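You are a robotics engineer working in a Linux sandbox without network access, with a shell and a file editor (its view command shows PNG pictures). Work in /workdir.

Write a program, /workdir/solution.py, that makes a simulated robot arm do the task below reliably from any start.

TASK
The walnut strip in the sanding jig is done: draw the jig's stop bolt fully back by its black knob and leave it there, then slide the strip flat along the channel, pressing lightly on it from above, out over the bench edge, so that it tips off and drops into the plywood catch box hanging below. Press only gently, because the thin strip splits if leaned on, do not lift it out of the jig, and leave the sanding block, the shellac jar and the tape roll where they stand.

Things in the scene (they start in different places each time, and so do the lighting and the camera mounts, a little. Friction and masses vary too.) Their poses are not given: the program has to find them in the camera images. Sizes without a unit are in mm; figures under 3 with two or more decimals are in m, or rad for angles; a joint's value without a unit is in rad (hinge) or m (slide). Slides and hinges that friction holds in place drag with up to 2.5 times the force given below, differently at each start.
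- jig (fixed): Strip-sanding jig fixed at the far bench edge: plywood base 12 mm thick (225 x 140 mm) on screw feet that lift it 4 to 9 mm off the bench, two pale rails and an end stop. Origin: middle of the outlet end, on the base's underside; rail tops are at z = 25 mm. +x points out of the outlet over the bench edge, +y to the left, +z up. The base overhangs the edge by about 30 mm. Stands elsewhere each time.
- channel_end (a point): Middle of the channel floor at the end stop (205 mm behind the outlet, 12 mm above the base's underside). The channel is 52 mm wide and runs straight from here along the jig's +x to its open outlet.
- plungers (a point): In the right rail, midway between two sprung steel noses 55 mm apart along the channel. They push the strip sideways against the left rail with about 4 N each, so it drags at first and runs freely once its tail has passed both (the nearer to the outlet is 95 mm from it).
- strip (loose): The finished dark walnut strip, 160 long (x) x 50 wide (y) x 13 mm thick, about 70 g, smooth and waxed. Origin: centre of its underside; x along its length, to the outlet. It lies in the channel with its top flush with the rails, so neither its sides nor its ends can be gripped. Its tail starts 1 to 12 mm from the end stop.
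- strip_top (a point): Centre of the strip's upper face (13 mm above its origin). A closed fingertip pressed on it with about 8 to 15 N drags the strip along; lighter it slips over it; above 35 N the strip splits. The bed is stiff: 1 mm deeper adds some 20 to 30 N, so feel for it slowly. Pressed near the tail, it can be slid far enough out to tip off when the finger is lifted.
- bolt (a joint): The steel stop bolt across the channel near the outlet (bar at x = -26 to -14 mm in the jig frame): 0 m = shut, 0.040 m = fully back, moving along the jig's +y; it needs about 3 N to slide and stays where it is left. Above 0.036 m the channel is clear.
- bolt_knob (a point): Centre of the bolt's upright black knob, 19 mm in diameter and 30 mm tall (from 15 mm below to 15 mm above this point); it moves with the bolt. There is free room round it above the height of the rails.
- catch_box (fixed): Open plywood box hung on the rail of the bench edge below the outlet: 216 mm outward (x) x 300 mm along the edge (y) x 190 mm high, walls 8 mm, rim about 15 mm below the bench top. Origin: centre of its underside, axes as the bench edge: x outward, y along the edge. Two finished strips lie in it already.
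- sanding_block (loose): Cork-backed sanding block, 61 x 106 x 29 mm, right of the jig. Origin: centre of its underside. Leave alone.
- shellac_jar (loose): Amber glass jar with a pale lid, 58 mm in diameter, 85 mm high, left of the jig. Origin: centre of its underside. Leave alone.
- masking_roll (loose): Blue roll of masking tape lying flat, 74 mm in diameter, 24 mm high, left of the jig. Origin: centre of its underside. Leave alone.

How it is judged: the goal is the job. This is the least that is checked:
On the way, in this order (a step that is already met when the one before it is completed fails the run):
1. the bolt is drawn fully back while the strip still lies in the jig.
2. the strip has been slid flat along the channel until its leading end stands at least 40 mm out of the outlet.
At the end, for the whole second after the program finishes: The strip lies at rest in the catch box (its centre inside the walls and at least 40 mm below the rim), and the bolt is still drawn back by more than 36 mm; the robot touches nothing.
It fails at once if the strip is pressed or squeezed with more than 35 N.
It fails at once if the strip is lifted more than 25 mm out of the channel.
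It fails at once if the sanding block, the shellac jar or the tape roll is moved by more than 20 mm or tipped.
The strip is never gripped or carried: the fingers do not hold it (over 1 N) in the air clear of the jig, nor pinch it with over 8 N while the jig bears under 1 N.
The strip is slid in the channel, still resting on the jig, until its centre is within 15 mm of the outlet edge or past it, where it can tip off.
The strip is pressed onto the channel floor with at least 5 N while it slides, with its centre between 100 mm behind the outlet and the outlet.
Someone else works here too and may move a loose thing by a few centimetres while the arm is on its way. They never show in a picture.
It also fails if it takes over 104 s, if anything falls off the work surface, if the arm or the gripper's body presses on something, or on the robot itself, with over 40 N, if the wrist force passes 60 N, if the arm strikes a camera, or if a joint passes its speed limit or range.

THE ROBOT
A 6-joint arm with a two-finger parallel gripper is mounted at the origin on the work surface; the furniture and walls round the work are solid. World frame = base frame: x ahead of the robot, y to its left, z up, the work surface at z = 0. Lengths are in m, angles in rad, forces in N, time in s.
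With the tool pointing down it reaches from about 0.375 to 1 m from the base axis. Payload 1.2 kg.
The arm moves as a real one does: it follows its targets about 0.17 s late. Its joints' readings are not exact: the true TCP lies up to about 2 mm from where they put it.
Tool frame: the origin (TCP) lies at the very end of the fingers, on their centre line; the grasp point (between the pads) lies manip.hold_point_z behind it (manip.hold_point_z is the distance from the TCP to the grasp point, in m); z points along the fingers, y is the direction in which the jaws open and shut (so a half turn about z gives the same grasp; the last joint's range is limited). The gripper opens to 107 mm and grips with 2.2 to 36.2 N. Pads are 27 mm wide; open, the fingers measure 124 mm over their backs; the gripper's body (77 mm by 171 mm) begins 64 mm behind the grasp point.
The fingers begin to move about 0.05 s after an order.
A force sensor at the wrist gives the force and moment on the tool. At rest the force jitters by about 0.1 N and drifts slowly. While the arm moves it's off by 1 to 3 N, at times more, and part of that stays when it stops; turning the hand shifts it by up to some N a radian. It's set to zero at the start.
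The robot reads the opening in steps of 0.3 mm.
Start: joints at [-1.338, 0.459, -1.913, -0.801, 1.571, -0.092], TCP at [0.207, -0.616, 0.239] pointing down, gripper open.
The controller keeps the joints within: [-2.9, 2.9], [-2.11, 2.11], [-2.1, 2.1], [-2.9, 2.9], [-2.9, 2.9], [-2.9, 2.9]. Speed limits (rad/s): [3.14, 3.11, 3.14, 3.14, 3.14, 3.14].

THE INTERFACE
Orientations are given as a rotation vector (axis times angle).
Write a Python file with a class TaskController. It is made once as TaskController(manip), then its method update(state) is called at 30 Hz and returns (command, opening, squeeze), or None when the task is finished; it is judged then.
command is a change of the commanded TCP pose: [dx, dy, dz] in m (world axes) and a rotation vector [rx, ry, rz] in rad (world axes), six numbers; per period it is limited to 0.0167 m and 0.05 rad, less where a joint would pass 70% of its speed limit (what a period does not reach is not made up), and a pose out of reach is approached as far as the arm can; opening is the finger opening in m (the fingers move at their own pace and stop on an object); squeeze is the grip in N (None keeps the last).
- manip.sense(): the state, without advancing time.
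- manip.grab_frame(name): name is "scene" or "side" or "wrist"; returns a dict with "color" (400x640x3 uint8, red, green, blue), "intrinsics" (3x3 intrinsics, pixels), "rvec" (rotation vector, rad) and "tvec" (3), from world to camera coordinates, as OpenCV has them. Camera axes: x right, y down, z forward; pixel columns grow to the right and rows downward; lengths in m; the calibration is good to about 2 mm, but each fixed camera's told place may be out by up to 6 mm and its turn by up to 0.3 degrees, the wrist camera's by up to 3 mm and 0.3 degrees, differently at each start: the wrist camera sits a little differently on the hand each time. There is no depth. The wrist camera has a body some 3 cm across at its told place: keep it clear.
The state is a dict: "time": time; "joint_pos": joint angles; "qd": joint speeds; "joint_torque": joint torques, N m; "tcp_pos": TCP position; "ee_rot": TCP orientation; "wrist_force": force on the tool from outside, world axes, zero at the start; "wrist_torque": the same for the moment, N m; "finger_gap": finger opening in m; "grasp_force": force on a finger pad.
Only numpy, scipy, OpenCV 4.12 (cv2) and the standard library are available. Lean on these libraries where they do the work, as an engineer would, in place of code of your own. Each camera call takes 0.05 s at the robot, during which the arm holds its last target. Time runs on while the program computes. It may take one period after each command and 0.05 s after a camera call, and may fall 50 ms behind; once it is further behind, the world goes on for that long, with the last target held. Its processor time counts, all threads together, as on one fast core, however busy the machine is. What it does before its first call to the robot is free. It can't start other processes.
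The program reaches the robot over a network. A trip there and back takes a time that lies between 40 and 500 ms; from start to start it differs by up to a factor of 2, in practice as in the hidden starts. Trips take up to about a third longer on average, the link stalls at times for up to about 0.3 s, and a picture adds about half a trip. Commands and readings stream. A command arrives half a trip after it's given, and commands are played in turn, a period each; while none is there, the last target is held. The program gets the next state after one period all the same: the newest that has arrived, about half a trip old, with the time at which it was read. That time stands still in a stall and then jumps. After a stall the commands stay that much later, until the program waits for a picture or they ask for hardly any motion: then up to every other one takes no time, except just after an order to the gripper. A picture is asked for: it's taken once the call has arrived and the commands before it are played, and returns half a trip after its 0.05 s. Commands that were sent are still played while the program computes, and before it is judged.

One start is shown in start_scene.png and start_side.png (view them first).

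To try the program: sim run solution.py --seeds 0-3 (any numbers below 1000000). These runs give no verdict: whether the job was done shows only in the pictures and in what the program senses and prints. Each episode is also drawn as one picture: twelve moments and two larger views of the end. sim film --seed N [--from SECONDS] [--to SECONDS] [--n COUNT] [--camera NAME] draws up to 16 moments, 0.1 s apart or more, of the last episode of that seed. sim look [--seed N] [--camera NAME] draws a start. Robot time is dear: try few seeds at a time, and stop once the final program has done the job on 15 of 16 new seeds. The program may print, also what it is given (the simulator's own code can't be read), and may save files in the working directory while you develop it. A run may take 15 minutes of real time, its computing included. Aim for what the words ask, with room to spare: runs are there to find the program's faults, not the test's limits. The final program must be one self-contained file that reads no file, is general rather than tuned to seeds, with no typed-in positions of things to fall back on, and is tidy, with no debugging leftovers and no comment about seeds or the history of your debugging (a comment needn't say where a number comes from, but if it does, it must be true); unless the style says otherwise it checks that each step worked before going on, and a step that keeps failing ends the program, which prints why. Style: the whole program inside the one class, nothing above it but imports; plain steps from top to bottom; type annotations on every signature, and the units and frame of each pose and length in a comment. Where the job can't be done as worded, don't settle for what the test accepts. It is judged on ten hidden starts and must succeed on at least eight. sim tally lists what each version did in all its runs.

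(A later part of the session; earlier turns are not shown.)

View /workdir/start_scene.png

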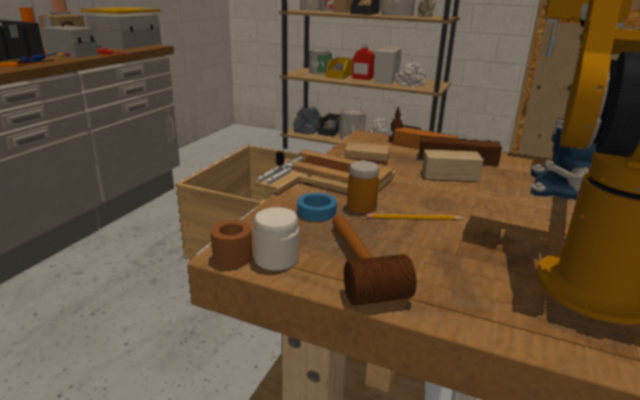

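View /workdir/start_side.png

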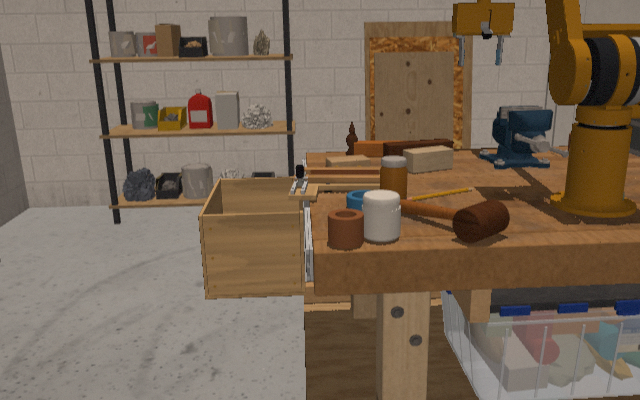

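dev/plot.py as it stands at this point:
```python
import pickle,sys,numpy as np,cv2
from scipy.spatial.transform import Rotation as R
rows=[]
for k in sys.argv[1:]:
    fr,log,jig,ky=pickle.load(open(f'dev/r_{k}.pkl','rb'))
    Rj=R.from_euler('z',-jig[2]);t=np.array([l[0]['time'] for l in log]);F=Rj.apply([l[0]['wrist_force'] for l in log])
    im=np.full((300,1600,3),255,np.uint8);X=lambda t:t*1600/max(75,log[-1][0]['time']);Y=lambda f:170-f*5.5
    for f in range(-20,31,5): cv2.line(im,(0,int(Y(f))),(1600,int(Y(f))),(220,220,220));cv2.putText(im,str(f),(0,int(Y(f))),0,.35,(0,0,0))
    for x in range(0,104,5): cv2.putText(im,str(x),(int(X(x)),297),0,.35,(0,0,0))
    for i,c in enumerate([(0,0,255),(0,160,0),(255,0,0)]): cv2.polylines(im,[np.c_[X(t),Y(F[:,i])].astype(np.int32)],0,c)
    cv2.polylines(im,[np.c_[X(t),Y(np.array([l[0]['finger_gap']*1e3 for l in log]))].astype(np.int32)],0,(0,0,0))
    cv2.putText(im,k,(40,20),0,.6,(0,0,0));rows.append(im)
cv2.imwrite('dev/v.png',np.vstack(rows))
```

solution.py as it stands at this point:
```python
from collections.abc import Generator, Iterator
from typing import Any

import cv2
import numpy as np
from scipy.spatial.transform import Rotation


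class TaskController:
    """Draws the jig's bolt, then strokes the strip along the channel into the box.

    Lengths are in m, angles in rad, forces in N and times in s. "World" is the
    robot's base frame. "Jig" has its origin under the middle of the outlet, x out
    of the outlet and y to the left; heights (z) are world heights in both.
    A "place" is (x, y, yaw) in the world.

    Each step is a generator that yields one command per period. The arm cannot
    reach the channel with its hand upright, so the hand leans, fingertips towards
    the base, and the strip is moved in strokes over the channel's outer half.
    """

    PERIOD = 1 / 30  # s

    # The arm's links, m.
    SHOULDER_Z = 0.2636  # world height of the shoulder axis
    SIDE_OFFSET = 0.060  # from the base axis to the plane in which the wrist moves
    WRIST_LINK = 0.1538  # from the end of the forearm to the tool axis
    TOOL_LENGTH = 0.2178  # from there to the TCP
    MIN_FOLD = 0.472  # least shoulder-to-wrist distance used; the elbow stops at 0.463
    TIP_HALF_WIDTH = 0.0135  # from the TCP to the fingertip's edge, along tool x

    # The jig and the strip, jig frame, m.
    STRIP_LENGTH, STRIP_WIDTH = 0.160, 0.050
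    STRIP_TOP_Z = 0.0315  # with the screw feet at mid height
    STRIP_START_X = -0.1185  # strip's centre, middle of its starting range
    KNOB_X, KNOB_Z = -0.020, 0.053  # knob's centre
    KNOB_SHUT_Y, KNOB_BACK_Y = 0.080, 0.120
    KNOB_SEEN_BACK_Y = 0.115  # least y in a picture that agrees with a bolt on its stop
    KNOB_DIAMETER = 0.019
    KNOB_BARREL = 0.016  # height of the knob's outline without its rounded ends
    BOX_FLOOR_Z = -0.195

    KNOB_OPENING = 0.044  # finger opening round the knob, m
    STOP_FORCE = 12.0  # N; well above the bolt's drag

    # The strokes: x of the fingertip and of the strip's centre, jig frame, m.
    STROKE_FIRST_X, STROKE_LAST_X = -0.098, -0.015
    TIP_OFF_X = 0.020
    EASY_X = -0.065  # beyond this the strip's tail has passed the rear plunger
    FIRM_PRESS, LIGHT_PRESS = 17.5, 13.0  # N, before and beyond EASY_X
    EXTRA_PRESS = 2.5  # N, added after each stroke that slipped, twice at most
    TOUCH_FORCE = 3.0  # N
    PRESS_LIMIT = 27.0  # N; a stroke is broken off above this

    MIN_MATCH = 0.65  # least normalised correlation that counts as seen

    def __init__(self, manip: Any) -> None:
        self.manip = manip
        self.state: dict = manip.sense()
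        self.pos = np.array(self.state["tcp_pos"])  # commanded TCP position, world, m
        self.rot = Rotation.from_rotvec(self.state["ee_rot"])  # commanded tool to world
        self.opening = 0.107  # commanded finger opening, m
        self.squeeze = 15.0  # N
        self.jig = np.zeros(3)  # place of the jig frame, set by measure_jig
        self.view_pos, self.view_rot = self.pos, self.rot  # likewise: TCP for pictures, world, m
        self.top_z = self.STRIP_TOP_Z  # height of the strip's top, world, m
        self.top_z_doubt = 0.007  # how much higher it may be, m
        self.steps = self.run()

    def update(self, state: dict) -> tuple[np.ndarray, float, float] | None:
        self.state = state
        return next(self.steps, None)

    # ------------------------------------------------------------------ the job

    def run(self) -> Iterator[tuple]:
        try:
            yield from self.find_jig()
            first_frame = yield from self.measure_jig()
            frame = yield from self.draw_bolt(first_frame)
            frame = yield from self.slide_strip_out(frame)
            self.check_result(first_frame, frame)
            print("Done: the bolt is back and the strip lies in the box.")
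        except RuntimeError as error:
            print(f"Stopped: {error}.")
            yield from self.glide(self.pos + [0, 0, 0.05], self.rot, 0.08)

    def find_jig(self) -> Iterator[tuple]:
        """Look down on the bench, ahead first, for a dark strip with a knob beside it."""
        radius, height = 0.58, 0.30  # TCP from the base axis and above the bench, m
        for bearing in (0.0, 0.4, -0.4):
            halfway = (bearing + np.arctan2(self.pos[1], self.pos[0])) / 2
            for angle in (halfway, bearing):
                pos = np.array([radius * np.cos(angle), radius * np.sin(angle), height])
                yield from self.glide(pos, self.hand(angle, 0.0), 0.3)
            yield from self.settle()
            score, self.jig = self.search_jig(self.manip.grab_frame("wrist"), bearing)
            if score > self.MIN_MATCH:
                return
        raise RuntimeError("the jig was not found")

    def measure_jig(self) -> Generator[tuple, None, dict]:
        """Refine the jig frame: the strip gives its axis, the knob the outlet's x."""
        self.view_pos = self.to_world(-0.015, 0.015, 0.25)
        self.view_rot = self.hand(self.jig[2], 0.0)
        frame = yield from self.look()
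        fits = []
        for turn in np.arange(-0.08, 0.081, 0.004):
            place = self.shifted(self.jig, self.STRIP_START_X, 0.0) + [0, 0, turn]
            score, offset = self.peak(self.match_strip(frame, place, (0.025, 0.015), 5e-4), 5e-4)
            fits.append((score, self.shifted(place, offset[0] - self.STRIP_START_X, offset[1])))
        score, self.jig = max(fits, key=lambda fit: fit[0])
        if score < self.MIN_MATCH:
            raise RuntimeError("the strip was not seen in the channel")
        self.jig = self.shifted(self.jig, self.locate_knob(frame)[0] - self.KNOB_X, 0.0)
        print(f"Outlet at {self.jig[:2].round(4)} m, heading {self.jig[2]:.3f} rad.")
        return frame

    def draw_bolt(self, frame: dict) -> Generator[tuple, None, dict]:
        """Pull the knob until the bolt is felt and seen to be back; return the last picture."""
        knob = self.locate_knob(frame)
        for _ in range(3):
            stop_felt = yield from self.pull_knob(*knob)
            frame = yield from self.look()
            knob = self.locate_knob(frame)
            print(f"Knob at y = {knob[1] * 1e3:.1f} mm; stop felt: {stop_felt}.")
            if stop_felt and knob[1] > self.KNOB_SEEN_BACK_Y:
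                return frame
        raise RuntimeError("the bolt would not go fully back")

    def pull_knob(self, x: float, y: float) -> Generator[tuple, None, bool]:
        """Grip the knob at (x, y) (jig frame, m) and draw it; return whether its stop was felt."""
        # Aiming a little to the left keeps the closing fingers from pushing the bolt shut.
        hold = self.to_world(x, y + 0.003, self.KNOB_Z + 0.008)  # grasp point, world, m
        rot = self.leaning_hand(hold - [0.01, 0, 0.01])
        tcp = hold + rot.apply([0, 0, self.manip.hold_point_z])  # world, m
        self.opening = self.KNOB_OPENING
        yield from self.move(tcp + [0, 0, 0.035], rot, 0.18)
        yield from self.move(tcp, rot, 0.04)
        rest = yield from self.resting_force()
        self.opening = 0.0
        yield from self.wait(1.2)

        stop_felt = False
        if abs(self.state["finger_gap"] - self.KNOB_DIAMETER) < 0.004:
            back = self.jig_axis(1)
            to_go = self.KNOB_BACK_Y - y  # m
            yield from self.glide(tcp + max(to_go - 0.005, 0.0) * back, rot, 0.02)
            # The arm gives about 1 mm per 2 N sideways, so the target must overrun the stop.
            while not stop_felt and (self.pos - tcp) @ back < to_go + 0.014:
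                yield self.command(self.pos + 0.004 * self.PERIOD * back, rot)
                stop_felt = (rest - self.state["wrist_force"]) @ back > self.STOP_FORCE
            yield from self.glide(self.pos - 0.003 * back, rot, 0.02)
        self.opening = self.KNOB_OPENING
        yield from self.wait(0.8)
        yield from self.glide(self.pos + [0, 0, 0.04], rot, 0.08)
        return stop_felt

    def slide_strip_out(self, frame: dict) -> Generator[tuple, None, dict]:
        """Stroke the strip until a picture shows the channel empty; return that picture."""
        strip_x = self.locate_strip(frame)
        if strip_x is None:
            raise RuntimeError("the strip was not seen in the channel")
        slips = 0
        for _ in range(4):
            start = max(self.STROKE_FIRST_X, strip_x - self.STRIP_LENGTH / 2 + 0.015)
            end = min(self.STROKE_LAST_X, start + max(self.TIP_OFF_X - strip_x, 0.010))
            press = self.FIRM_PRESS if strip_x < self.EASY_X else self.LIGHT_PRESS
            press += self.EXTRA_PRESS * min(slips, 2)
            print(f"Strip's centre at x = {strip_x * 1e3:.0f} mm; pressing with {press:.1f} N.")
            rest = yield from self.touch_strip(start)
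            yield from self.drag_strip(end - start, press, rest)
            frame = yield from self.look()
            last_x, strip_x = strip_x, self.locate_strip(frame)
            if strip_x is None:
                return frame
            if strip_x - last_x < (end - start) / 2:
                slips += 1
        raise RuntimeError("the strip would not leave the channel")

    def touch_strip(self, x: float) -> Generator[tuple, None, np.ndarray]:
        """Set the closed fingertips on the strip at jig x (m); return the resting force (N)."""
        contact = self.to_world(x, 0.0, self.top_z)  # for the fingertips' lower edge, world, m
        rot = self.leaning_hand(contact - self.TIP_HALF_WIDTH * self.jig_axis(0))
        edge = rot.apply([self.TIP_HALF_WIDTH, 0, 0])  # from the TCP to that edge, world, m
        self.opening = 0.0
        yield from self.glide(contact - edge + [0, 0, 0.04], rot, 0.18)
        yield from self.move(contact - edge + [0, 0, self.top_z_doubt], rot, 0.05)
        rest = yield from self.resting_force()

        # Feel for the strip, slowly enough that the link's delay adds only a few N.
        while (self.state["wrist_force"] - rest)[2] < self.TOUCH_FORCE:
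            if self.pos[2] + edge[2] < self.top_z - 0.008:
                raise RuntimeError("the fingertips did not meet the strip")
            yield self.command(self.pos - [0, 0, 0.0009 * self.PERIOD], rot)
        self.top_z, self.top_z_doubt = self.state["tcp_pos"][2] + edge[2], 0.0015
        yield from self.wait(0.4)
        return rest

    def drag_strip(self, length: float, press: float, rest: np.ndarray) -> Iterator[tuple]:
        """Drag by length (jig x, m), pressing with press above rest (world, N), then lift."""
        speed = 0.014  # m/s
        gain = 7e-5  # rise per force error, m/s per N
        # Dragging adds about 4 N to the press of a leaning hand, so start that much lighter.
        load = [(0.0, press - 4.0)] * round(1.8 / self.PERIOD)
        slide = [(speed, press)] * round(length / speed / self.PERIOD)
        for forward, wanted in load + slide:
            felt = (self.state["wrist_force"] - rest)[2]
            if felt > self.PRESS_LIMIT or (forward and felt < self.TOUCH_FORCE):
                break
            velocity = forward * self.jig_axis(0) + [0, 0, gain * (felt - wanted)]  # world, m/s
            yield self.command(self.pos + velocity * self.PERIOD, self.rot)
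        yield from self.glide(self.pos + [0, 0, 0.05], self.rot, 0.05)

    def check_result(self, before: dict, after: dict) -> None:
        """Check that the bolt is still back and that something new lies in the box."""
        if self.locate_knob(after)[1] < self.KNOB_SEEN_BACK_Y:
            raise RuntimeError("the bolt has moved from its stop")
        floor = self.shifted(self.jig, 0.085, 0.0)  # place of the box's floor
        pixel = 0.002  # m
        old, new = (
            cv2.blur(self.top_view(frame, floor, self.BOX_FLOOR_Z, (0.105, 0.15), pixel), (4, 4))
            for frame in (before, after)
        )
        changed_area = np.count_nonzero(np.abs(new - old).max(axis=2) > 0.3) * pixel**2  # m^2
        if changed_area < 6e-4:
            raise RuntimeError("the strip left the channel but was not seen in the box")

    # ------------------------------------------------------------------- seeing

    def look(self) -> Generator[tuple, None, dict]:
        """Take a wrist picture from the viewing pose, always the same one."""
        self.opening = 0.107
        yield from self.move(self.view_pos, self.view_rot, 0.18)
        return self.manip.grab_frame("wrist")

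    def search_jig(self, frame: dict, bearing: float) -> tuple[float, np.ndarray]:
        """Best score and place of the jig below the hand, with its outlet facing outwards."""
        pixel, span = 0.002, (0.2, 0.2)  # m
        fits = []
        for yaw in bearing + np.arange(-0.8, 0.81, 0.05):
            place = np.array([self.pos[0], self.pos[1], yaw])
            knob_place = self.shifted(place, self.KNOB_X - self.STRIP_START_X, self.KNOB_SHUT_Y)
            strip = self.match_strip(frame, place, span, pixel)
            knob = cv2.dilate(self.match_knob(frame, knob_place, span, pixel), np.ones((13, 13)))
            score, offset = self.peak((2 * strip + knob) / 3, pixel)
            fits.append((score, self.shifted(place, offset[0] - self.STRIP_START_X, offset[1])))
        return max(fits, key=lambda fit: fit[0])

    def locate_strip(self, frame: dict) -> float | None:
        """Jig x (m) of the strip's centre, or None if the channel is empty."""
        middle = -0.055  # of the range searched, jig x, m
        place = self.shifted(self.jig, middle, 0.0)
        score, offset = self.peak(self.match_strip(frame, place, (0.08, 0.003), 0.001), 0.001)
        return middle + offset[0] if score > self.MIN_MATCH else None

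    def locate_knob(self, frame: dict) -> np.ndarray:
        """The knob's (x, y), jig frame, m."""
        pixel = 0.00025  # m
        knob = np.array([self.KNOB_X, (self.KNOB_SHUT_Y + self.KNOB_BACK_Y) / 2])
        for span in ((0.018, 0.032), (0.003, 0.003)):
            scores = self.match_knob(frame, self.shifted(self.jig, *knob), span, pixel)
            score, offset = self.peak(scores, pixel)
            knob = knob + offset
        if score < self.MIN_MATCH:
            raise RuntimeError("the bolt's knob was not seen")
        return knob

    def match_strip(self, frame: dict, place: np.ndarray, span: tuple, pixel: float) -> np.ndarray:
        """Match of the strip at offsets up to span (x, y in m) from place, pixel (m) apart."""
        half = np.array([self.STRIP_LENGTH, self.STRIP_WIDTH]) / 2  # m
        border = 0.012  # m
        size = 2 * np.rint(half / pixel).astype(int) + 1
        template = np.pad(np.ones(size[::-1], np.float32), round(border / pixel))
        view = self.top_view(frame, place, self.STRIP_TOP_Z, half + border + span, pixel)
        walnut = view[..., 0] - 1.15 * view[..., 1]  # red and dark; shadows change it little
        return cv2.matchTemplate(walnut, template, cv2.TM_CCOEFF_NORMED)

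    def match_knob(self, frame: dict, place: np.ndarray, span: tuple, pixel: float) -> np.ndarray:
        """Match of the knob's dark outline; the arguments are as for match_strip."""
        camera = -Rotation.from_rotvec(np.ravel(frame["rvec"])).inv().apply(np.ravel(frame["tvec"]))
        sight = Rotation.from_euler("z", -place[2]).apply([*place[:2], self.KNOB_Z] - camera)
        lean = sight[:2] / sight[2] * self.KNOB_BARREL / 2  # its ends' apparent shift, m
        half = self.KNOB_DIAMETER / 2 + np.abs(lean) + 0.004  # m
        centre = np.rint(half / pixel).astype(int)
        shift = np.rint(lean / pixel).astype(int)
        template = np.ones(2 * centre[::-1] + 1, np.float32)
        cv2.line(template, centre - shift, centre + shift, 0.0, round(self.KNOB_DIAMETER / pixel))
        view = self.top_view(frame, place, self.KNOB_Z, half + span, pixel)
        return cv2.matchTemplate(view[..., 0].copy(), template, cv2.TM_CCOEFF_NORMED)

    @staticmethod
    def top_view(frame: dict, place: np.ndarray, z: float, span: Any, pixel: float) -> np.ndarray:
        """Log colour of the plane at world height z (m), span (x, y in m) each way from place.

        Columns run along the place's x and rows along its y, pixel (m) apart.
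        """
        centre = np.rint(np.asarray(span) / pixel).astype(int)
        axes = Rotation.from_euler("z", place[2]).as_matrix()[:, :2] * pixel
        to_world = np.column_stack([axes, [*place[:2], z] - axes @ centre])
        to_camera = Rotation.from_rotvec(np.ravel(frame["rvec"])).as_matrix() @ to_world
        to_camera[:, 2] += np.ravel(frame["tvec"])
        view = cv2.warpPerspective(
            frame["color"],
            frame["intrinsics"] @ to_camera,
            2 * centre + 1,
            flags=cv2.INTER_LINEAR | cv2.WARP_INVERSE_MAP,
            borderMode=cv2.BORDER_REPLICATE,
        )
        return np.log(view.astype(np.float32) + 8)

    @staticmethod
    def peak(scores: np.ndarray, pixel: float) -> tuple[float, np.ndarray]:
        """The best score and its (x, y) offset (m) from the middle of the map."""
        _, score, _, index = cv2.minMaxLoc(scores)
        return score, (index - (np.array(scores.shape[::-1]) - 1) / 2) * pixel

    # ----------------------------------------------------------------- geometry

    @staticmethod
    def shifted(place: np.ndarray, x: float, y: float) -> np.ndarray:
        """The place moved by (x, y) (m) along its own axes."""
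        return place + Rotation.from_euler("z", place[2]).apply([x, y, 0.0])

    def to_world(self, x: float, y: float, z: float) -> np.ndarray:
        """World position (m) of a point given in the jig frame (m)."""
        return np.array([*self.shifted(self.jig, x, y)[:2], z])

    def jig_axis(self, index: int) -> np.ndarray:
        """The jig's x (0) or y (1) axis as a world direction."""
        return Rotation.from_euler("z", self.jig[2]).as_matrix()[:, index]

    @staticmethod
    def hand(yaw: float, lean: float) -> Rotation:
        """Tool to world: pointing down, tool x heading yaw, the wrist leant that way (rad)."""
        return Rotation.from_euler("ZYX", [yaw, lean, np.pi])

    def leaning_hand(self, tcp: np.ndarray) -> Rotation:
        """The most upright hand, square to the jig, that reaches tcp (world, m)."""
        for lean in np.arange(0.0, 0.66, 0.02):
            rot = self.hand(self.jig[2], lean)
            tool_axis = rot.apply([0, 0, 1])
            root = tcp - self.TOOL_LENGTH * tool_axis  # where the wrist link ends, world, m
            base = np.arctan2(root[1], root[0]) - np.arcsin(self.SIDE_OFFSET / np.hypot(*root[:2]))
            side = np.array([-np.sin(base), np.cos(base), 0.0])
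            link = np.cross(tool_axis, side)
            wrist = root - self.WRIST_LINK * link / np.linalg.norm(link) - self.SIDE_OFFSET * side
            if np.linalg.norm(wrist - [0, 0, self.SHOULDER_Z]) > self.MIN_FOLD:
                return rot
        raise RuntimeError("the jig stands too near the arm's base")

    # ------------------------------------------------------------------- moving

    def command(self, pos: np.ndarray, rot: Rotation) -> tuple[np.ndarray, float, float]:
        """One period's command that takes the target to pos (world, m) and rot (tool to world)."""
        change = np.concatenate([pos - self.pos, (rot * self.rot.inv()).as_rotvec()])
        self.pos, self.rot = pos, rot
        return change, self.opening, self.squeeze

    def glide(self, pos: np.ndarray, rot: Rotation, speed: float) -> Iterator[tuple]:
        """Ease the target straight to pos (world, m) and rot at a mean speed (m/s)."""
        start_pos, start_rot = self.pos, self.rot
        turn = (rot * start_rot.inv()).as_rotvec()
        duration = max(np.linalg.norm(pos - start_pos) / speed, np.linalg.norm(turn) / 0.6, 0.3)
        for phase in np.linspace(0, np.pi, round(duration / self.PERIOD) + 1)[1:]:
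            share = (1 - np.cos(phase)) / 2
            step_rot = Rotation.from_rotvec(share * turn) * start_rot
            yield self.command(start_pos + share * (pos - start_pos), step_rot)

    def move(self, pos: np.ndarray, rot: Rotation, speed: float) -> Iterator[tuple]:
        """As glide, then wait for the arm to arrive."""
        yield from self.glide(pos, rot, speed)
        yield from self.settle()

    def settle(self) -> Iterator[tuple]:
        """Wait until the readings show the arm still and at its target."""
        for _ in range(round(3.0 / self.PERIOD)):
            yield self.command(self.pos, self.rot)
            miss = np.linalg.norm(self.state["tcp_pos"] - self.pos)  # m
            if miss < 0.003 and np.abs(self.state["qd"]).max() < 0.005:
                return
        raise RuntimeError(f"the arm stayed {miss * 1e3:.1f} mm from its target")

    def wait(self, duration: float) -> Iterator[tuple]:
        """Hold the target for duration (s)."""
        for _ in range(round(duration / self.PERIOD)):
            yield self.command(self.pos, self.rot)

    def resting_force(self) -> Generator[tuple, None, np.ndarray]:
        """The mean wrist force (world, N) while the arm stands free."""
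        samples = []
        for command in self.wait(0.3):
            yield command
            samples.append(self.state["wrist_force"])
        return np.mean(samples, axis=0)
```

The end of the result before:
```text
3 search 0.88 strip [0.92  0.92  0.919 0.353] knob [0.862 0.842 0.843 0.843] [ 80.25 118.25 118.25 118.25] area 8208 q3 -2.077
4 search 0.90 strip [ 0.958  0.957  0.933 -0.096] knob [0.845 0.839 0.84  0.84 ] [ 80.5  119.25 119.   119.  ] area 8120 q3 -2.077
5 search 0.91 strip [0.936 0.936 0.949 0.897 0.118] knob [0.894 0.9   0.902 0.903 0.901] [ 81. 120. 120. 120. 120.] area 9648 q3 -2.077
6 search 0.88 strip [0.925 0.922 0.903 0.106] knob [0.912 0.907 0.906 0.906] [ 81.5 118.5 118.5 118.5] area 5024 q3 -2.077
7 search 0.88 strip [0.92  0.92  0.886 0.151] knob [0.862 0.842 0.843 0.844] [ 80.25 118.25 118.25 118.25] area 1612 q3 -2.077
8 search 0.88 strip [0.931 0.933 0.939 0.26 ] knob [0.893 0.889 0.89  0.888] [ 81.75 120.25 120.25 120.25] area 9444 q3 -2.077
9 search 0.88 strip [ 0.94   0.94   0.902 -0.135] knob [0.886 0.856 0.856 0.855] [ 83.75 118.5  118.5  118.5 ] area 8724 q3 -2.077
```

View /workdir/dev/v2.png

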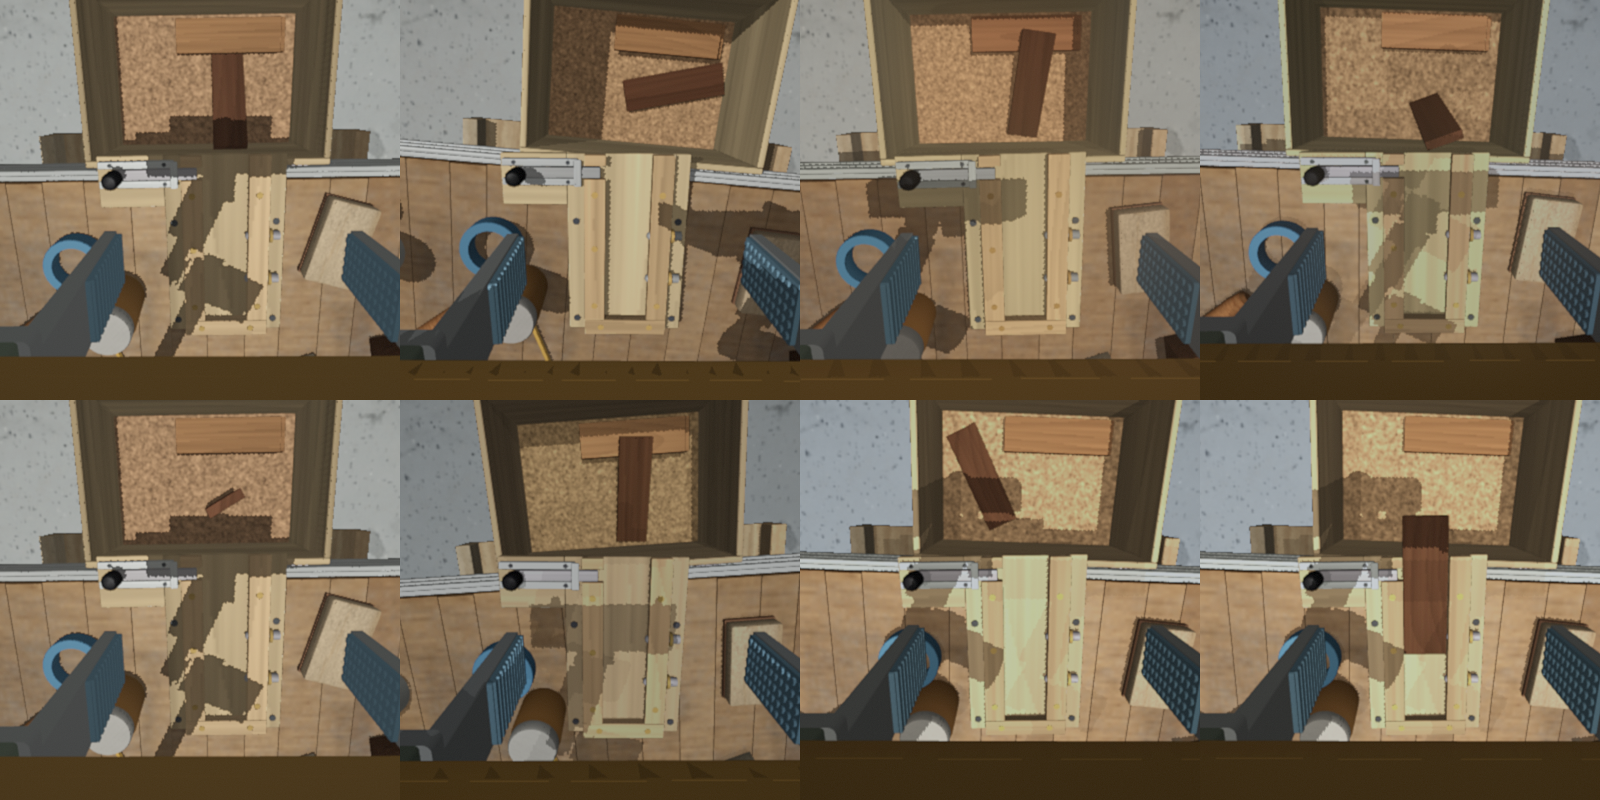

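```bash
cd /workdir; cat > dev/t4.py <<'E'
import pickle,numpy as np
from scipy.spatial.transform import Rotation as R
for k in range(3,10):
    fr,log,jig,_=pickle.load(open(f'dev/r_{k}.pkl','rb'));Rj=R.from_euler('z',-jig[2]);o=np.r_[jig[:2],0]
    g=[s for s,p,n in log if 'pull_knob' in n and s['finger_gap']<.0195]
    y=np.array([Rj.apply(s['tcp_pos']-o)[1] for s in g])*1e3;F=np.array([Rj.apply(s['wrist_force'])[1] for s in g])
    a=[s for s,p,n in log if 'pull_knob' in n and s['time']>g[-1]['time']]
    print(k,'grip %.1f max %.1f last %.1f'%(y[10],y.max(),y[-1]),'F last %.1f'%F[-1],'after: y %.1f Fmax %.1f'%(Rj.apply(a[-1]['tcp_pos']-o)[1]*1e3,max(Rj.apply(s['wrist_force'])[1] for s in a)))
E
python3 dev/t4.py
python3 - <<'E'
s=open('solution.py').read()
def rep(a,b):
    global s
    assert s.count(a)==1,a
    s=s.replace(a,b)
def between(a,b,new):
    global s
    s=s[:s.index(a)]+new+s[s.index(b):]
between("    def check_result","    # ------------------------------------------------------------------- seeing",'''    def check_result(self, first_frame: dict, frame: dict) -> Iterator[tuple]:
        """Check that something new has come to rest in the box and the bolt is still back."""
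        least_area = 4e-4  # m^2; less than the strip shows when standing on its end
        for _ in range(4):
            yield from self.wait(1.0)
            last_frame, frame = frame, self.manip.grab_frame("wrist")
            if self.change_in_box(last_frame, frame) < least_area / 4:
                break
        else:
            raise RuntimeError("the strip did not come to rest")
        if self.change_in_box(first_frame, frame) < least_area:
            raise RuntimeError("the strip left the channel but was not seen in the box")
        if self.locate_knob(frame)[1] < self.KNOB_SEEN_BACK_Y:
            raise RuntimeError("the bolt has moved from its stop")

''')
rep("            self.check_result(first_frame, frame)","            yield from self.check_result(first_frame, frame)")
rep("    def match_strip(",'''    def change_in_box(self, before: dict, after: dict) -> float:
        """Area (m^2) of the box's floor that differs between two pictures from one pose."""
        floor = self.shifted(self.jig, 0.085, 0.0)  # place of the floor's middle
        pixel, span = 0.002, (0.105, 0.15)  # m
        old, new = (
            cv2.blur(self.top_view(frame, floor, self.BOX_FLOOR_Z, span, pixel), (4, 4))
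            for frame in (before, after)
        )
        return np.count_nonzero(np.abs(new - old).max(axis=2) > 0.3) * pixel**2

    def match_strip(''')
rep("span: Any, pixel","span: ArrayLike, pixel")
rep("from scipy.spatial","from numpy.typing import ArrayLike\nfrom scipy.spatial")
rep("    # The jig and the strip, jig frame, m.","    # The jig, the strip and the box, jig frame, m.")
rep("    BOX_FLOOR_Z = -0.195\n\n","    BOX_FLOOR_Z = -0.195\n\n    # Drawing the bolt.\n")
rep("    # The strokes: x of the fingertip and of the strip's centre, jig frame, m.\n    STROKE_FIRST_X, STROKE_LAST_X = -0.098, -0.015\n    TIP_OFF_X = 0.020\n    EASY_X = -0.065  # beyond this the strip's tail has passed the rear plunger\n",
"    # The strokes; each x is in the jig frame, m.\n    STROKE_FIRST_X, STROKE_LAST_X = -0.098, -0.015  # the fingertips' range\n    TIP_OFF_X = 0.020  # where the strip's centre is let go\n    EASY_X = -0.065  # with its centre beyond this, its tail has passed the rear plunger\n")
rep("        rot = self.leaning_hand(hold - [0.01, 0, 0.01])","        rot = self.leaning_hand(hold - [0.01, 0, 0.01])  # the TCP lies nearer and lower")
rep('''        """Refine the jig frame: the strip gives its axis, the knob the outlet's x."""''','''        """Refine the jig frame from the strip's axis and the knob's x; return the picture."""''')
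rep("        self.jig = np.zeros(3)  # place of the jig frame, set by measure_jig\n        self.view_pos, self.view_rot = self.pos, self.rot  # likewise: TCP for pictures, world, m","        self.jig = np.zeros(3)  # place of the jig frame, once found\n        self.view_pos, self.view_rot = self.pos, self.rot  # TCP pose for pictures, world, m")
rep('''        fits = []
        for turn in np.arange(-0.08, 0.081, 0.004):''','''        pixel, span = 0.0005, (0.025, 0.015)  # m
        fits = []
        for turn in np.arange(-0.08, 0.081, 0.004):''')
rep("self.match_strip(frame, place, (0.025, 0.015), 5e-4), 5e-4)","self.match_strip(frame, place, span, pixel), pixel)")
rep('''        score, offset = self.peak(self.match_strip(frame, place, (0.08, 0.003), 0.001), 0.001)''','''        pixel, span = 0.001, (0.08, 0.003)  # m
        score, offset = self.peak(self.match_strip(frame, place, span, pixel), pixel)''')
open('solution.py','w').write(s)
E
awk 'length>100' solution.py; cat solution.py
```

```text
3 grip 82.8 max 120.8 last 120.8 F last -12.2 after: y 123.5 Fmax 0.5
4 grip 83.6 max 123.2 last 123.1 F last -12.9 after: y 126.2 Fmax 1.7
5 grip 83.5 max 119.8 last 119.7 F last -10.4 after: y 121.4 Fmax 3.3
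6 grip 84.4 max 121.5 last 121.4 F last -14.3 after: y 123.1 Fmax -0.2
7 grip 82.8 max 120.8 last 120.8 F last -12.2 after: y 123.5 Fmax 0.5
8 grip 84.6 max 122.8 last 122.8 F last -14.1 after: y 126.8 Fmax -0.1
9 grip 87.1 max 122.9 last 122.9 F last -14.8 after: y 127.2 Fmax -1.2
    def top_view(frame: dict, place: np.ndarray, z: float, span: ArrayLike, pixel: float) -> np.ndarray:
from collections.abc import Generator, Iterator
from typing import Any

import cv2
import numpy as np
from numpy.typing import ArrayLike
from scipy.spatial.transform import Rotation


class TaskController:
    """Draws the jig's bolt, then strokes the strip along the channel into the box.

    Lengths are in m, angles in rad, forces in N and times in s. "World" is the
    robot's base frame. "Jig" has its origin under the middle of the outlet, x out
    of the outlet and y to the left; heights (z) are world heights in both.
    A "place" is (x, y, yaw) in the world.

    Each step is a generator that yields one command per period. The arm cannot
    reach the channel with its hand upright, so the hand leans, fingertips towards
    the base, and the strip is moved in strokes over the channel's outer half.
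    """

    PERIOD = 1 / 30  # s

    # The arm's links, m.
    SHOULDER_Z = 0.2636  # world height of the shoulder axis
    SIDE_OFFSET = 0.060  # from the base axis to the plane in which the wrist moves
    WRIST_LINK = 0.1538  # from the end of the forearm to the tool axis
    TOOL_LENGTH = 0.2178  # from there to the TCP
    MIN_FOLD = 0.472  # least shoulder-to-wrist distance used; the elbow stops at 0.463
    TIP_HALF_WIDTH = 0.0135  # from the TCP to the fingertip's edge, along tool x

    # The jig, the strip and the box, jig frame, m.
    STRIP_LENGTH, STRIP_WIDTH = 0.160, 0.050
    STRIP_TOP_Z = 0.0315  # with the screw feet at mid height
    STRIP_START_X = -0.1185  # strip's centre, middle of its starting range
    KNOB_X, KNOB_Z = -0.020, 0.053  # knob's centre
    KNOB_SHUT_Y, KNOB_BACK_Y = 0.080, 0.120
    KNOB_SEEN_BACK_Y = 0.115  # least y in a picture that agrees with a bolt on its stop
    KNOB_DIAMETER = 0.019
    KNOB_BARREL = 0.016  # height of the knob's outline without its rounded ends
    BOX_FLOOR_Z = -0.195

    # Drawing the bolt.
    KNOB_OPENING = 0.044  # finger opening round the knob, m
    STOP_FORCE = 12.0  # N; well above the bolt's drag

    # The strokes; each x is in the jig frame, m.
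    STROKE_FIRST_X, STROKE_LAST_X = -0.098, -0.015  # the fingertips' range
    TIP_OFF_X = 0.020  # where the strip's centre is let go
    EASY_X = -0.065  # with its centre beyond this, its tail has passed the rear plunger
    FIRM_PRESS, LIGHT_PRESS = 17.5, 13.0  # N, before and beyond EASY_X
    EXTRA_PRESS = 2.5  # N, added after each stroke that slipped, twice at most
    TOUCH_FORCE = 3.0  # N
    PRESS_LIMIT = 27.0  # N; a stroke is broken off above this

    MIN_MATCH = 0.65  # least normalised correlation that counts as seen

    def __init__(self, manip: Any) -> None:
        self.manip = manip
        self.state: dict = manip.sense()
        self.pos = np.array(self.state["tcp_pos"])  # commanded TCP position, world, m
        self.rot = Rotation.from_rotvec(self.state["ee_rot"])  # commanded tool to world
        self.opening = 0.107  # commanded finger opening, m
        self.squeeze = 15.0  # N
        self.jig = np.zeros(3)  # place of the jig frame, once found
        self.view_pos, self.view_rot = self.pos, self.rot  # TCP pose for pictures, world, m
        self.top_z = self.STRIP_TOP_Z  # height of the strip's top, world, m
        self.top_z_doubt = 0.007  # how much higher it may be, m
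        self.steps = self.run()

    def update(self, state: dict) -> tuple[np.ndarray, float, float] | None:
        self.state = state
        return next(self.steps, None)

    # ------------------------------------------------------------------ the job

    def run(self) -> Iterator[tuple]:
        try:
            yield from self.find_jig()
            first_frame = yield from self.measure_jig()
            frame = yield from self.draw_bolt(first_frame)
            frame = yield from self.slide_strip_out(frame)
            yield from self.check_result(first_frame, frame)
            print("Done: the bolt is back and the strip lies in the box.")
        except RuntimeError as error:
            print(f"Stopped: {error}.")
            yield from self.glide(self.pos + [0, 0, 0.05], self.rot, 0.08)

    def find_jig(self) -> Iterator[tuple]:
        """Look down on the bench, ahead first, for a dark strip with a knob beside it."""
        radius, height = 0.58, 0.30  # TCP from the base axis and above the bench, m
        for bearing in (0.0, 0.4, -0.4):
            halfway = (bearing + np.arctan2(self.pos[1], self.pos[0])) / 2
            for angle in (halfway, bearing):
                pos = np.array([radius * np.cos(angle), radius * np.sin(angle), height])
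                yield from self.glide(pos, self.hand(angle, 0.0), 0.3)
            yield from self.settle()
            score, self.jig = self.search_jig(self.manip.grab_frame("wrist"), bearing)
            if score > self.MIN_MATCH:
                return
        raise RuntimeError("the jig was not found")

    def measure_jig(self) -> Generator[tuple, None, dict]:
        """Refine the jig frame from the strip's axis and the knob's x; return the picture."""
        self.view_pos = self.to_world(-0.015, 0.015, 0.25)
        self.view_rot = self.hand(self.jig[2], 0.0)
        frame = yield from self.look()
        pixel, span = 0.0005, (0.025, 0.015)  # m
        fits = []
        for turn in np.arange(-0.08, 0.081, 0.004):
            place = self.shifted(self.jig, self.STRIP_START_X, 0.0) + [0, 0, turn]
            score, offset = self.peak(self.match_strip(frame, place, span, pixel), pixel)
            fits.append((score, self.shifted(place, offset[0] - self.STRIP_START_X, offset[1])))
        score, self.jig = max(fits, key=lambda fit: fit[0])
        if score < self.MIN_MATCH:
            raise RuntimeError("the strip was not seen in the channel")
        self.jig = self.shifted(self.jig, self.locate_knob(frame)[0] - self.KNOB_X, 0.0)
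        print(f"Outlet at {self.jig[:2].round(4)} m, heading {self.jig[2]:.3f} rad.")
        return frame

    def draw_bolt(self, frame: dict) -> Generator[tuple, None, dict]:
        """Pull the knob until the bolt is felt and seen to be back; return the last picture."""
        knob = self.locate_knob(frame)
        for _ in range(3):
            stop_felt = yield from self.pull_knob(*knob)
            frame = yield from self.look()
            knob = self.locate_knob(frame)
            print(f"Knob at y = {knob[1] * 1e3:.1f} mm; stop felt: {stop_felt}.")
            if stop_felt and knob[1] > self.KNOB_SEEN_BACK_Y:
                return frame
        raise RuntimeError("the bolt would not go fully back")

    def pull_knob(self, x: float, y: float) -> Generator[tuple, None, bool]:
        """Grip the knob at (x, y) (jig frame, m) and draw it; return whether its stop was felt."""
        # Aiming a little to the left keeps the closing fingers from pushing the bolt shut.
        hold = self.to_world(x, y + 0.003, self.KNOB_Z + 0.008)  # grasp point, world, m
        rot = self.leaning_hand(hold - [0.01, 0, 0.01])  # the TCP lies nearer and lower
        tcp = hold + rot.apply([0, 0, self.manip.hold_point_z])  # world, m
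        self.opening = self.KNOB_OPENING
        yield from self.move(tcp + [0, 0, 0.035], rot, 0.18)
        yield from self.move(tcp, rot, 0.04)
        rest = yield from self.resting_force()
        self.opening = 0.0
        yield from self.wait(1.2)

        stop_felt = False
        if abs(self.state["finger_gap"] - self.KNOB_DIAMETER) < 0.004:
            back = self.jig_axis(1)
            to_go = self.KNOB_BACK_Y - y  # m
            yield from self.glide(tcp + max(to_go - 0.005, 0.0) * back, rot, 0.02)
            # The arm gives about 1 mm per 2 N sideways, so the target must overrun the stop.
            while not stop_felt and (self.pos - tcp) @ back < to_go + 0.014:
                yield self.command(self.pos + 0.004 * self.PERIOD * back, rot)
                stop_felt = (rest - self.state["wrist_force"]) @ back > self.STOP_FORCE
            yield from self.glide(self.pos - 0.003 * back, rot, 0.02)
        self.opening = self.KNOB_OPENING
        yield from self.wait(0.8)
        yield from self.glide(self.pos + [0, 0, 0.04], rot, 0.08)
        return stop_felt

    def slide_strip_out(self, frame: dict) -> Generator[tuple, None, dict]:
        """Stroke the strip until a picture shows the channel empty; return that picture."""
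        strip_x = self.locate_strip(frame)
        if strip_x is None:
            raise RuntimeError("the strip was not seen in the channel")
        slips = 0
        for _ in range(4):
            start = max(self.STROKE_FIRST_X, strip_x - self.STRIP_LENGTH / 2 + 0.015)
            end = min(self.STROKE_LAST_X, start + max(self.TIP_OFF_X - strip_x, 0.010))
            press = self.FIRM_PRESS if strip_x < self.EASY_X else self.LIGHT_PRESS
            press += self.EXTRA_PRESS * min(slips, 2)
            print(f"Strip's centre at x = {strip_x * 1e3:.0f} mm; pressing with {press:.1f} N.")
            rest = yield from self.touch_strip(start)
            yield from self.drag_strip(end - start, press, rest)
            frame = yield from self.look()
            last_x, strip_x = strip_x, self.locate_strip(frame)
            if strip_x is None:
                return frame
            if strip_x - last_x < (end - start) / 2:
                slips += 1
        raise RuntimeError("the strip would not leave the channel")

    def touch_strip(self, x: float) -> Generator[tuple, None, np.ndarray]:
        """Set the closed fingertips on the strip at jig x (m); return the resting force (N)."""
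        contact = self.to_world(x, 0.0, self.top_z)  # for the fingertips' lower edge, world, m
        rot = self.leaning_hand(contact - self.TIP_HALF_WIDTH * self.jig_axis(0))
        edge = rot.apply([self.TIP_HALF_WIDTH, 0, 0])  # from the TCP to that edge, world, m
        self.opening = 0.0
        yield from self.glide(contact - edge + [0, 0, 0.04], rot, 0.18)
        yield from self.move(contact - edge + [0, 0, self.top_z_doubt], rot, 0.05)
        rest = yield from self.resting_force()

        # Feel for the strip, slowly enough that the link's delay adds only a few N.
        while (self.state["wrist_force"] - rest)[2] < self.TOUCH_FORCE:
            if self.pos[2] + edge[2] < self.top_z - 0.008:
                raise RuntimeError("the fingertips did not meet the strip")
            yield self.command(self.pos - [0, 0, 0.0009 * self.PERIOD], rot)
        self.top_z, self.top_z_doubt = self.state["tcp_pos"][2] + edge[2], 0.0015
        yield from self.wait(0.4)
        return rest

    def drag_strip(self, length: float, press: float, rest: np.ndarray) -> Iterator[tuple]:
        """Drag by length (jig x, m), pressing with press above rest (world, N), then lift."""
        speed = 0.014  # m/s
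        gain = 7e-5  # rise per force error, m/s per N
        # Dragging adds about 4 N to the press of a leaning hand, so start that much lighter.
        load = [(0.0, press - 4.0)] * round(1.8 / self.PERIOD)
        slide = [(speed, press)] * round(length / speed / self.PERIOD)
        for forward, wanted in load + slide:
            felt = (self.state["wrist_force"] - rest)[2]
            if felt > self.PRESS_LIMIT or (forward and felt < self.TOUCH_FORCE):
                break
            velocity = forward * self.jig_axis(0) + [0, 0, gain * (felt - wanted)]  # world, m/s
            yield self.command(self.pos + velocity * self.PERIOD, self.rot)
        yield from self.glide(self.pos + [0, 0, 0.05], self.rot, 0.05)

    def check_result(self, first_frame: dict, frame: dict) -> Iterator[tuple]:
        """Check that something new has come to rest in the box and the bolt is still back."""
        least_area = 4e-4  # m^2; less than the strip shows when standing on its end
        for _ in range(4):
            yield from self.wait(1.0)
            last_frame, frame = frame, self.manip.grab_frame("wrist")
            if self.change_in_box(last_frame, frame) < least_area / 4:
                break
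        else:
            raise RuntimeError("the strip did not come to rest")
        if self.change_in_box(first_frame, frame) < least_area:
            raise RuntimeError("the strip left the channel but was not seen in the box")
        if self.locate_knob(frame)[1] < self.KNOB_SEEN_BACK_Y:
            raise RuntimeError("the bolt has moved from its stop")

    # ------------------------------------------------------------------- seeing

    def look(self) -> Generator[tuple, None, dict]:
        """Take a wrist picture from the viewing pose, always the same one."""
        self.opening = 0.107
        yield from self.move(self.view_pos, self.view_rot, 0.18)
        return self.manip.grab_frame("wrist")

    def search_jig(self, frame: dict, bearing: float) -> tuple[float, np.ndarray]:
        """Best score and place of the jig below the hand, with its outlet facing outwards."""
        pixel, span = 0.002, (0.2, 0.2)  # m
        fits = []
        for yaw in bearing + np.arange(-0.8, 0.81, 0.05):
            place = np.array([self.pos[0], self.pos[1], yaw])
            knob_place = self.shifted(place, self.KNOB_X - self.STRIP_START_X, self.KNOB_SHUT_Y)
            strip = self.match_strip(frame, place, span, pixel)
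            knob = cv2.dilate(self.match_knob(frame, knob_place, span, pixel), np.ones((13, 13)))
            score, offset = self.peak((2 * strip + knob) / 3, pixel)
            fits.append((score, self.shifted(place, offset[0] - self.STRIP_START_X, offset[1])))
        return max(fits, key=lambda fit: fit[0])

    def locate_strip(self, frame: dict) -> float | None:
        """Jig x (m) of the strip's centre, or None if the channel is empty."""
        middle = -0.055  # of the range searched, jig x, m
        place = self.shifted(self.jig, middle, 0.0)
        pixel, span = 0.001, (0.08, 0.003)  # m
        score, offset = self.peak(self.match_strip(frame, place, span, pixel), pixel)
        return middle + offset[0] if score > self.MIN_MATCH else None

    def locate_knob(self, frame: dict) -> np.ndarray:
        """The knob's (x, y), jig frame, m."""
        pixel = 0.00025  # m
        knob = np.array([self.KNOB_X, (self.KNOB_SHUT_Y + self.KNOB_BACK_Y) / 2])
        for span in ((0.018, 0.032), (0.003, 0.003)):
            scores = self.match_knob(frame, self.shifted(self.jig, *knob), span, pixel)
            score, offset = self.peak(scores, pixel)
            knob = knob + offset
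        if score < self.MIN_MATCH:
            raise RuntimeError("the bolt's knob was not seen")
        return knob

    def change_in_box(self, before: dict, after: dict) -> float:
        """Area (m^2) of the box's floor that differs between two pictures from one pose."""
        floor = self.shifted(self.jig, 0.085, 0.0)  # place of the floor's middle
        pixel, span = 0.002, (0.105, 0.15)  # m
        old, new = (
            cv2.blur(self.top_view(frame, floor, self.BOX_FLOOR_Z, span, pixel), (4, 4))
            for frame in (before, after)
        )
        return np.count_nonzero(np.abs(new - old).max(axis=2) > 0.3) * pixel**2

    def match_strip(self, frame: dict, place: np.ndarray, span: tuple, pixel: float) -> np.ndarray:
        """Match of the strip at offsets up to span (x, y in m) from place, pixel (m) apart."""
        half = np.array([self.STRIP_LENGTH, self.STRIP_WIDTH]) / 2  # m
        border = 0.012  # m
        size = 2 * np.rint(half / pixel).astype(int) + 1
        template = np.pad(np.ones(size[::-1], np.float32), round(border / pixel))
        view = self.top_view(frame, place, self.STRIP_TOP_Z, half + border + span, pixel)
        walnut = view[..., 0] - 1.15 * view[..., 1]  # red and dark; shadows change it little
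        return cv2.matchTemplate(walnut, template, cv2.TM_CCOEFF_NORMED)

    def match_knob(self, frame: dict, place: np.ndarray, span: tuple, pixel: float) -> np.ndarray:
        """Match of the knob's dark outline; the arguments are as for match_strip."""
        camera = -Rotation.from_rotvec(np.ravel(frame["rvec"])).inv().apply(np.ravel(frame["tvec"]))
        sight = Rotation.from_euler("z", -place[2]).apply([*place[:2], self.KNOB_Z] - camera)
        lean = sight[:2] / sight[2] * self.KNOB_BARREL / 2  # its ends' apparent shift, m
        half = self.KNOB_DIAMETER / 2 + np.abs(lean) + 0.004  # m
        centre = np.rint(half / pixel).astype(int)
        shift = np.rint(lean / pixel).astype(int)
        template = np.ones(2 * centre[::-1] + 1, np.float32)
        cv2.line(template, centre - shift, centre + shift, 0.0, round(self.KNOB_DIAMETER / pixel))
        view = self.top_view(frame, place, self.KNOB_Z, half + span, pixel)
        return cv2.matchTemplate(view[..., 0].copy(), template, cv2.TM_CCOEFF_NORMED)

    @staticmethod
    def top_view(frame: dict, place: np.ndarray, z: float, span: ArrayLike, pixel: float) -> np.ndarray:
        """Log colour of the plane at world height z (m), span (x, y in m) each way from place.

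        Columns run along the place's x and rows along its y, pixel (m) apart.
        """
        centre = np.rint(np.asarray(span) / pixel).astype(int)
        axes = Rotation.from_euler("z", place[2]).as_matrix()[:, :2] * pixel
        to_world = np.column_stack([axes, [*place[:2], z] - axes @ centre])
        to_camera = Rotation.from_rotvec(np.ravel(frame["rvec"])).as_matrix() @ to_world
        to_camera[:, 2] += np.ravel(frame["tvec"])
        view = cv2.warpPerspective(
            frame["color"],
            frame["intrinsics"] @ to_camera,
            2 * centre + 1,
            flags=cv2.INTER_LINEAR | cv2.WARP_INVERSE_MAP,
            borderMode=cv2.BORDER_REPLICATE,
        )
        return np.log(view.astype(np.float32) + 8)

    @staticmethod
    def peak(scores: np.ndarray, pixel: float) -> tuple[float, np.ndarray]:
        """The best score and its (x, y) offset (m) from the middle of the map."""
        _, score, _, index = cv2.minMaxLoc(scores)
        return score, (index - (np.array(scores.shape[::-1]) - 1) / 2) * pixel

    # ----------------------------------------------------------------- geometry

    @staticmethod
    def shifted(place: np.ndarray, x: float, y: float) -> np.ndarray:
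        """The place moved by (x, y) (m) along its own axes."""
        return place + Rotation.from_euler("z", place[2]).apply([x, y, 0.0])

    def to_world(self, x: float, y: float, z: float) -> np.ndarray:
        """World position (m) of a point given in the jig frame (m)."""
        return np.array([*self.shifted(self.jig, x, y)[:2], z])

    def jig_axis(self, index: int) -> np.ndarray:
        """The jig's x (0) or y (1) axis as a world direction."""
        return Rotation.from_euler("z", self.jig[2]).as_matrix()[:, index]

    @staticmethod
    def hand(yaw: float, lean: float) -> Rotation:
        """Tool to world: pointing down, tool x heading yaw, the wrist leant that way (rad)."""
        return Rotation.from_euler("ZYX", [yaw, lean, np.pi])

    def leaning_hand(self, tcp: np.ndarray) -> Rotation:
        """The most upright hand, square to the jig, that reaches tcp (world, m)."""
        for lean in np.arange(0.0, 0.66, 0.02):
            rot = self.hand(self.jig[2], lean)
            tool_axis = rot.apply([0, 0, 1])
            root = tcp - self.TOOL_LENGTH * tool_axis  # where the wrist link ends, world, m
            base = np.arctan2(root[1], root[0]) - np.arcsin(self.SIDE_OFFSET / np.hypot(*root[:2]))
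            side = np.array([-np.sin(base), np.cos(base), 0.0])
            link = np.cross(tool_axis, side)
            wrist = root - self.WRIST_LINK * link / np.linalg.norm(link) - self.SIDE_OFFSET * side
            if np.linalg.norm(wrist - [0, 0, self.SHOULDER_Z]) > self.MIN_FOLD:
                return rot
        raise RuntimeError("the jig stands too near the arm's base")

    # ------------------------------------------------------------------- moving

    def command(self, pos: np.ndarray, rot: Rotation) -> tuple[np.ndarray, float, float]:
        """One period's command that takes the target to pos (world, m) and rot (tool to world)."""
        change = np.concatenate([pos - self.pos, (rot * self.rot.inv()).as_rotvec()])
        self.pos, self.rot = pos, rot
        return change, self.opening, self.squeeze

    def glide(self, pos: np.ndarray, rot: Rotation, speed: float) -> Iterator[tuple]:
        """Ease the target straight to pos (world, m) and rot at a mean speed (m/s)."""
        start_pos, start_rot = self.pos, self.rot
        turn = (rot * start_rot.inv()).as_rotvec()
        duration = max(np.linalg.norm(pos - start_pos) / speed, np.linalg.norm(turn) / 0.6, 0.3)
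        for phase in np.linspace(0, np.pi, round(duration / self.PERIOD) + 1)[1:]:
            share = (1 - np.cos(phase)) / 2
            step_rot = Rotation.from_rotvec(share * turn) * start_rot
            yield self.command(start_pos + share * (pos - start_pos), step_rot)

    def move(self, pos: np.ndarray, rot: Rotation, speed: float) -> Iterator[tuple]:
        """As glide, then wait for the arm to arrive."""
        yield from self.glide(pos, rot, speed)
        yield from self.settle()

    def settle(self) -> Iterator[tuple]:
        """Wait until the readings show the arm still and at its target."""
        for _ in range(round(3.0 / self.PERIOD)):
            yield self.command(self.pos, self.rot)
            miss = np.linalg.norm(self.state["tcp_pos"] - self.pos)  # m
            if miss < 0.003 and np.abs(self.state["qd"]).max() < 0.005:
                return
        raise RuntimeError(f"the arm stayed {miss * 1e3:.1f} mm from its target")

    def wait(self, duration: float) -> Iterator[tuple]:
        """Hold the target for duration (s)."""
        for _ in range(round(duration / self.PERIOD)):
            yield self.command(self.pos, self.rot)

    def resting_force(self) -> Generator[tuple, None, np.ndarray]:
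        """The mean wrist force (world, N) while the arm stands free."""
        samples = []
        for command in self.wait(0.3):
            yield command
            samples.append(self.state["wrist_force"])
        return np.mean(samples, axis=0)
```

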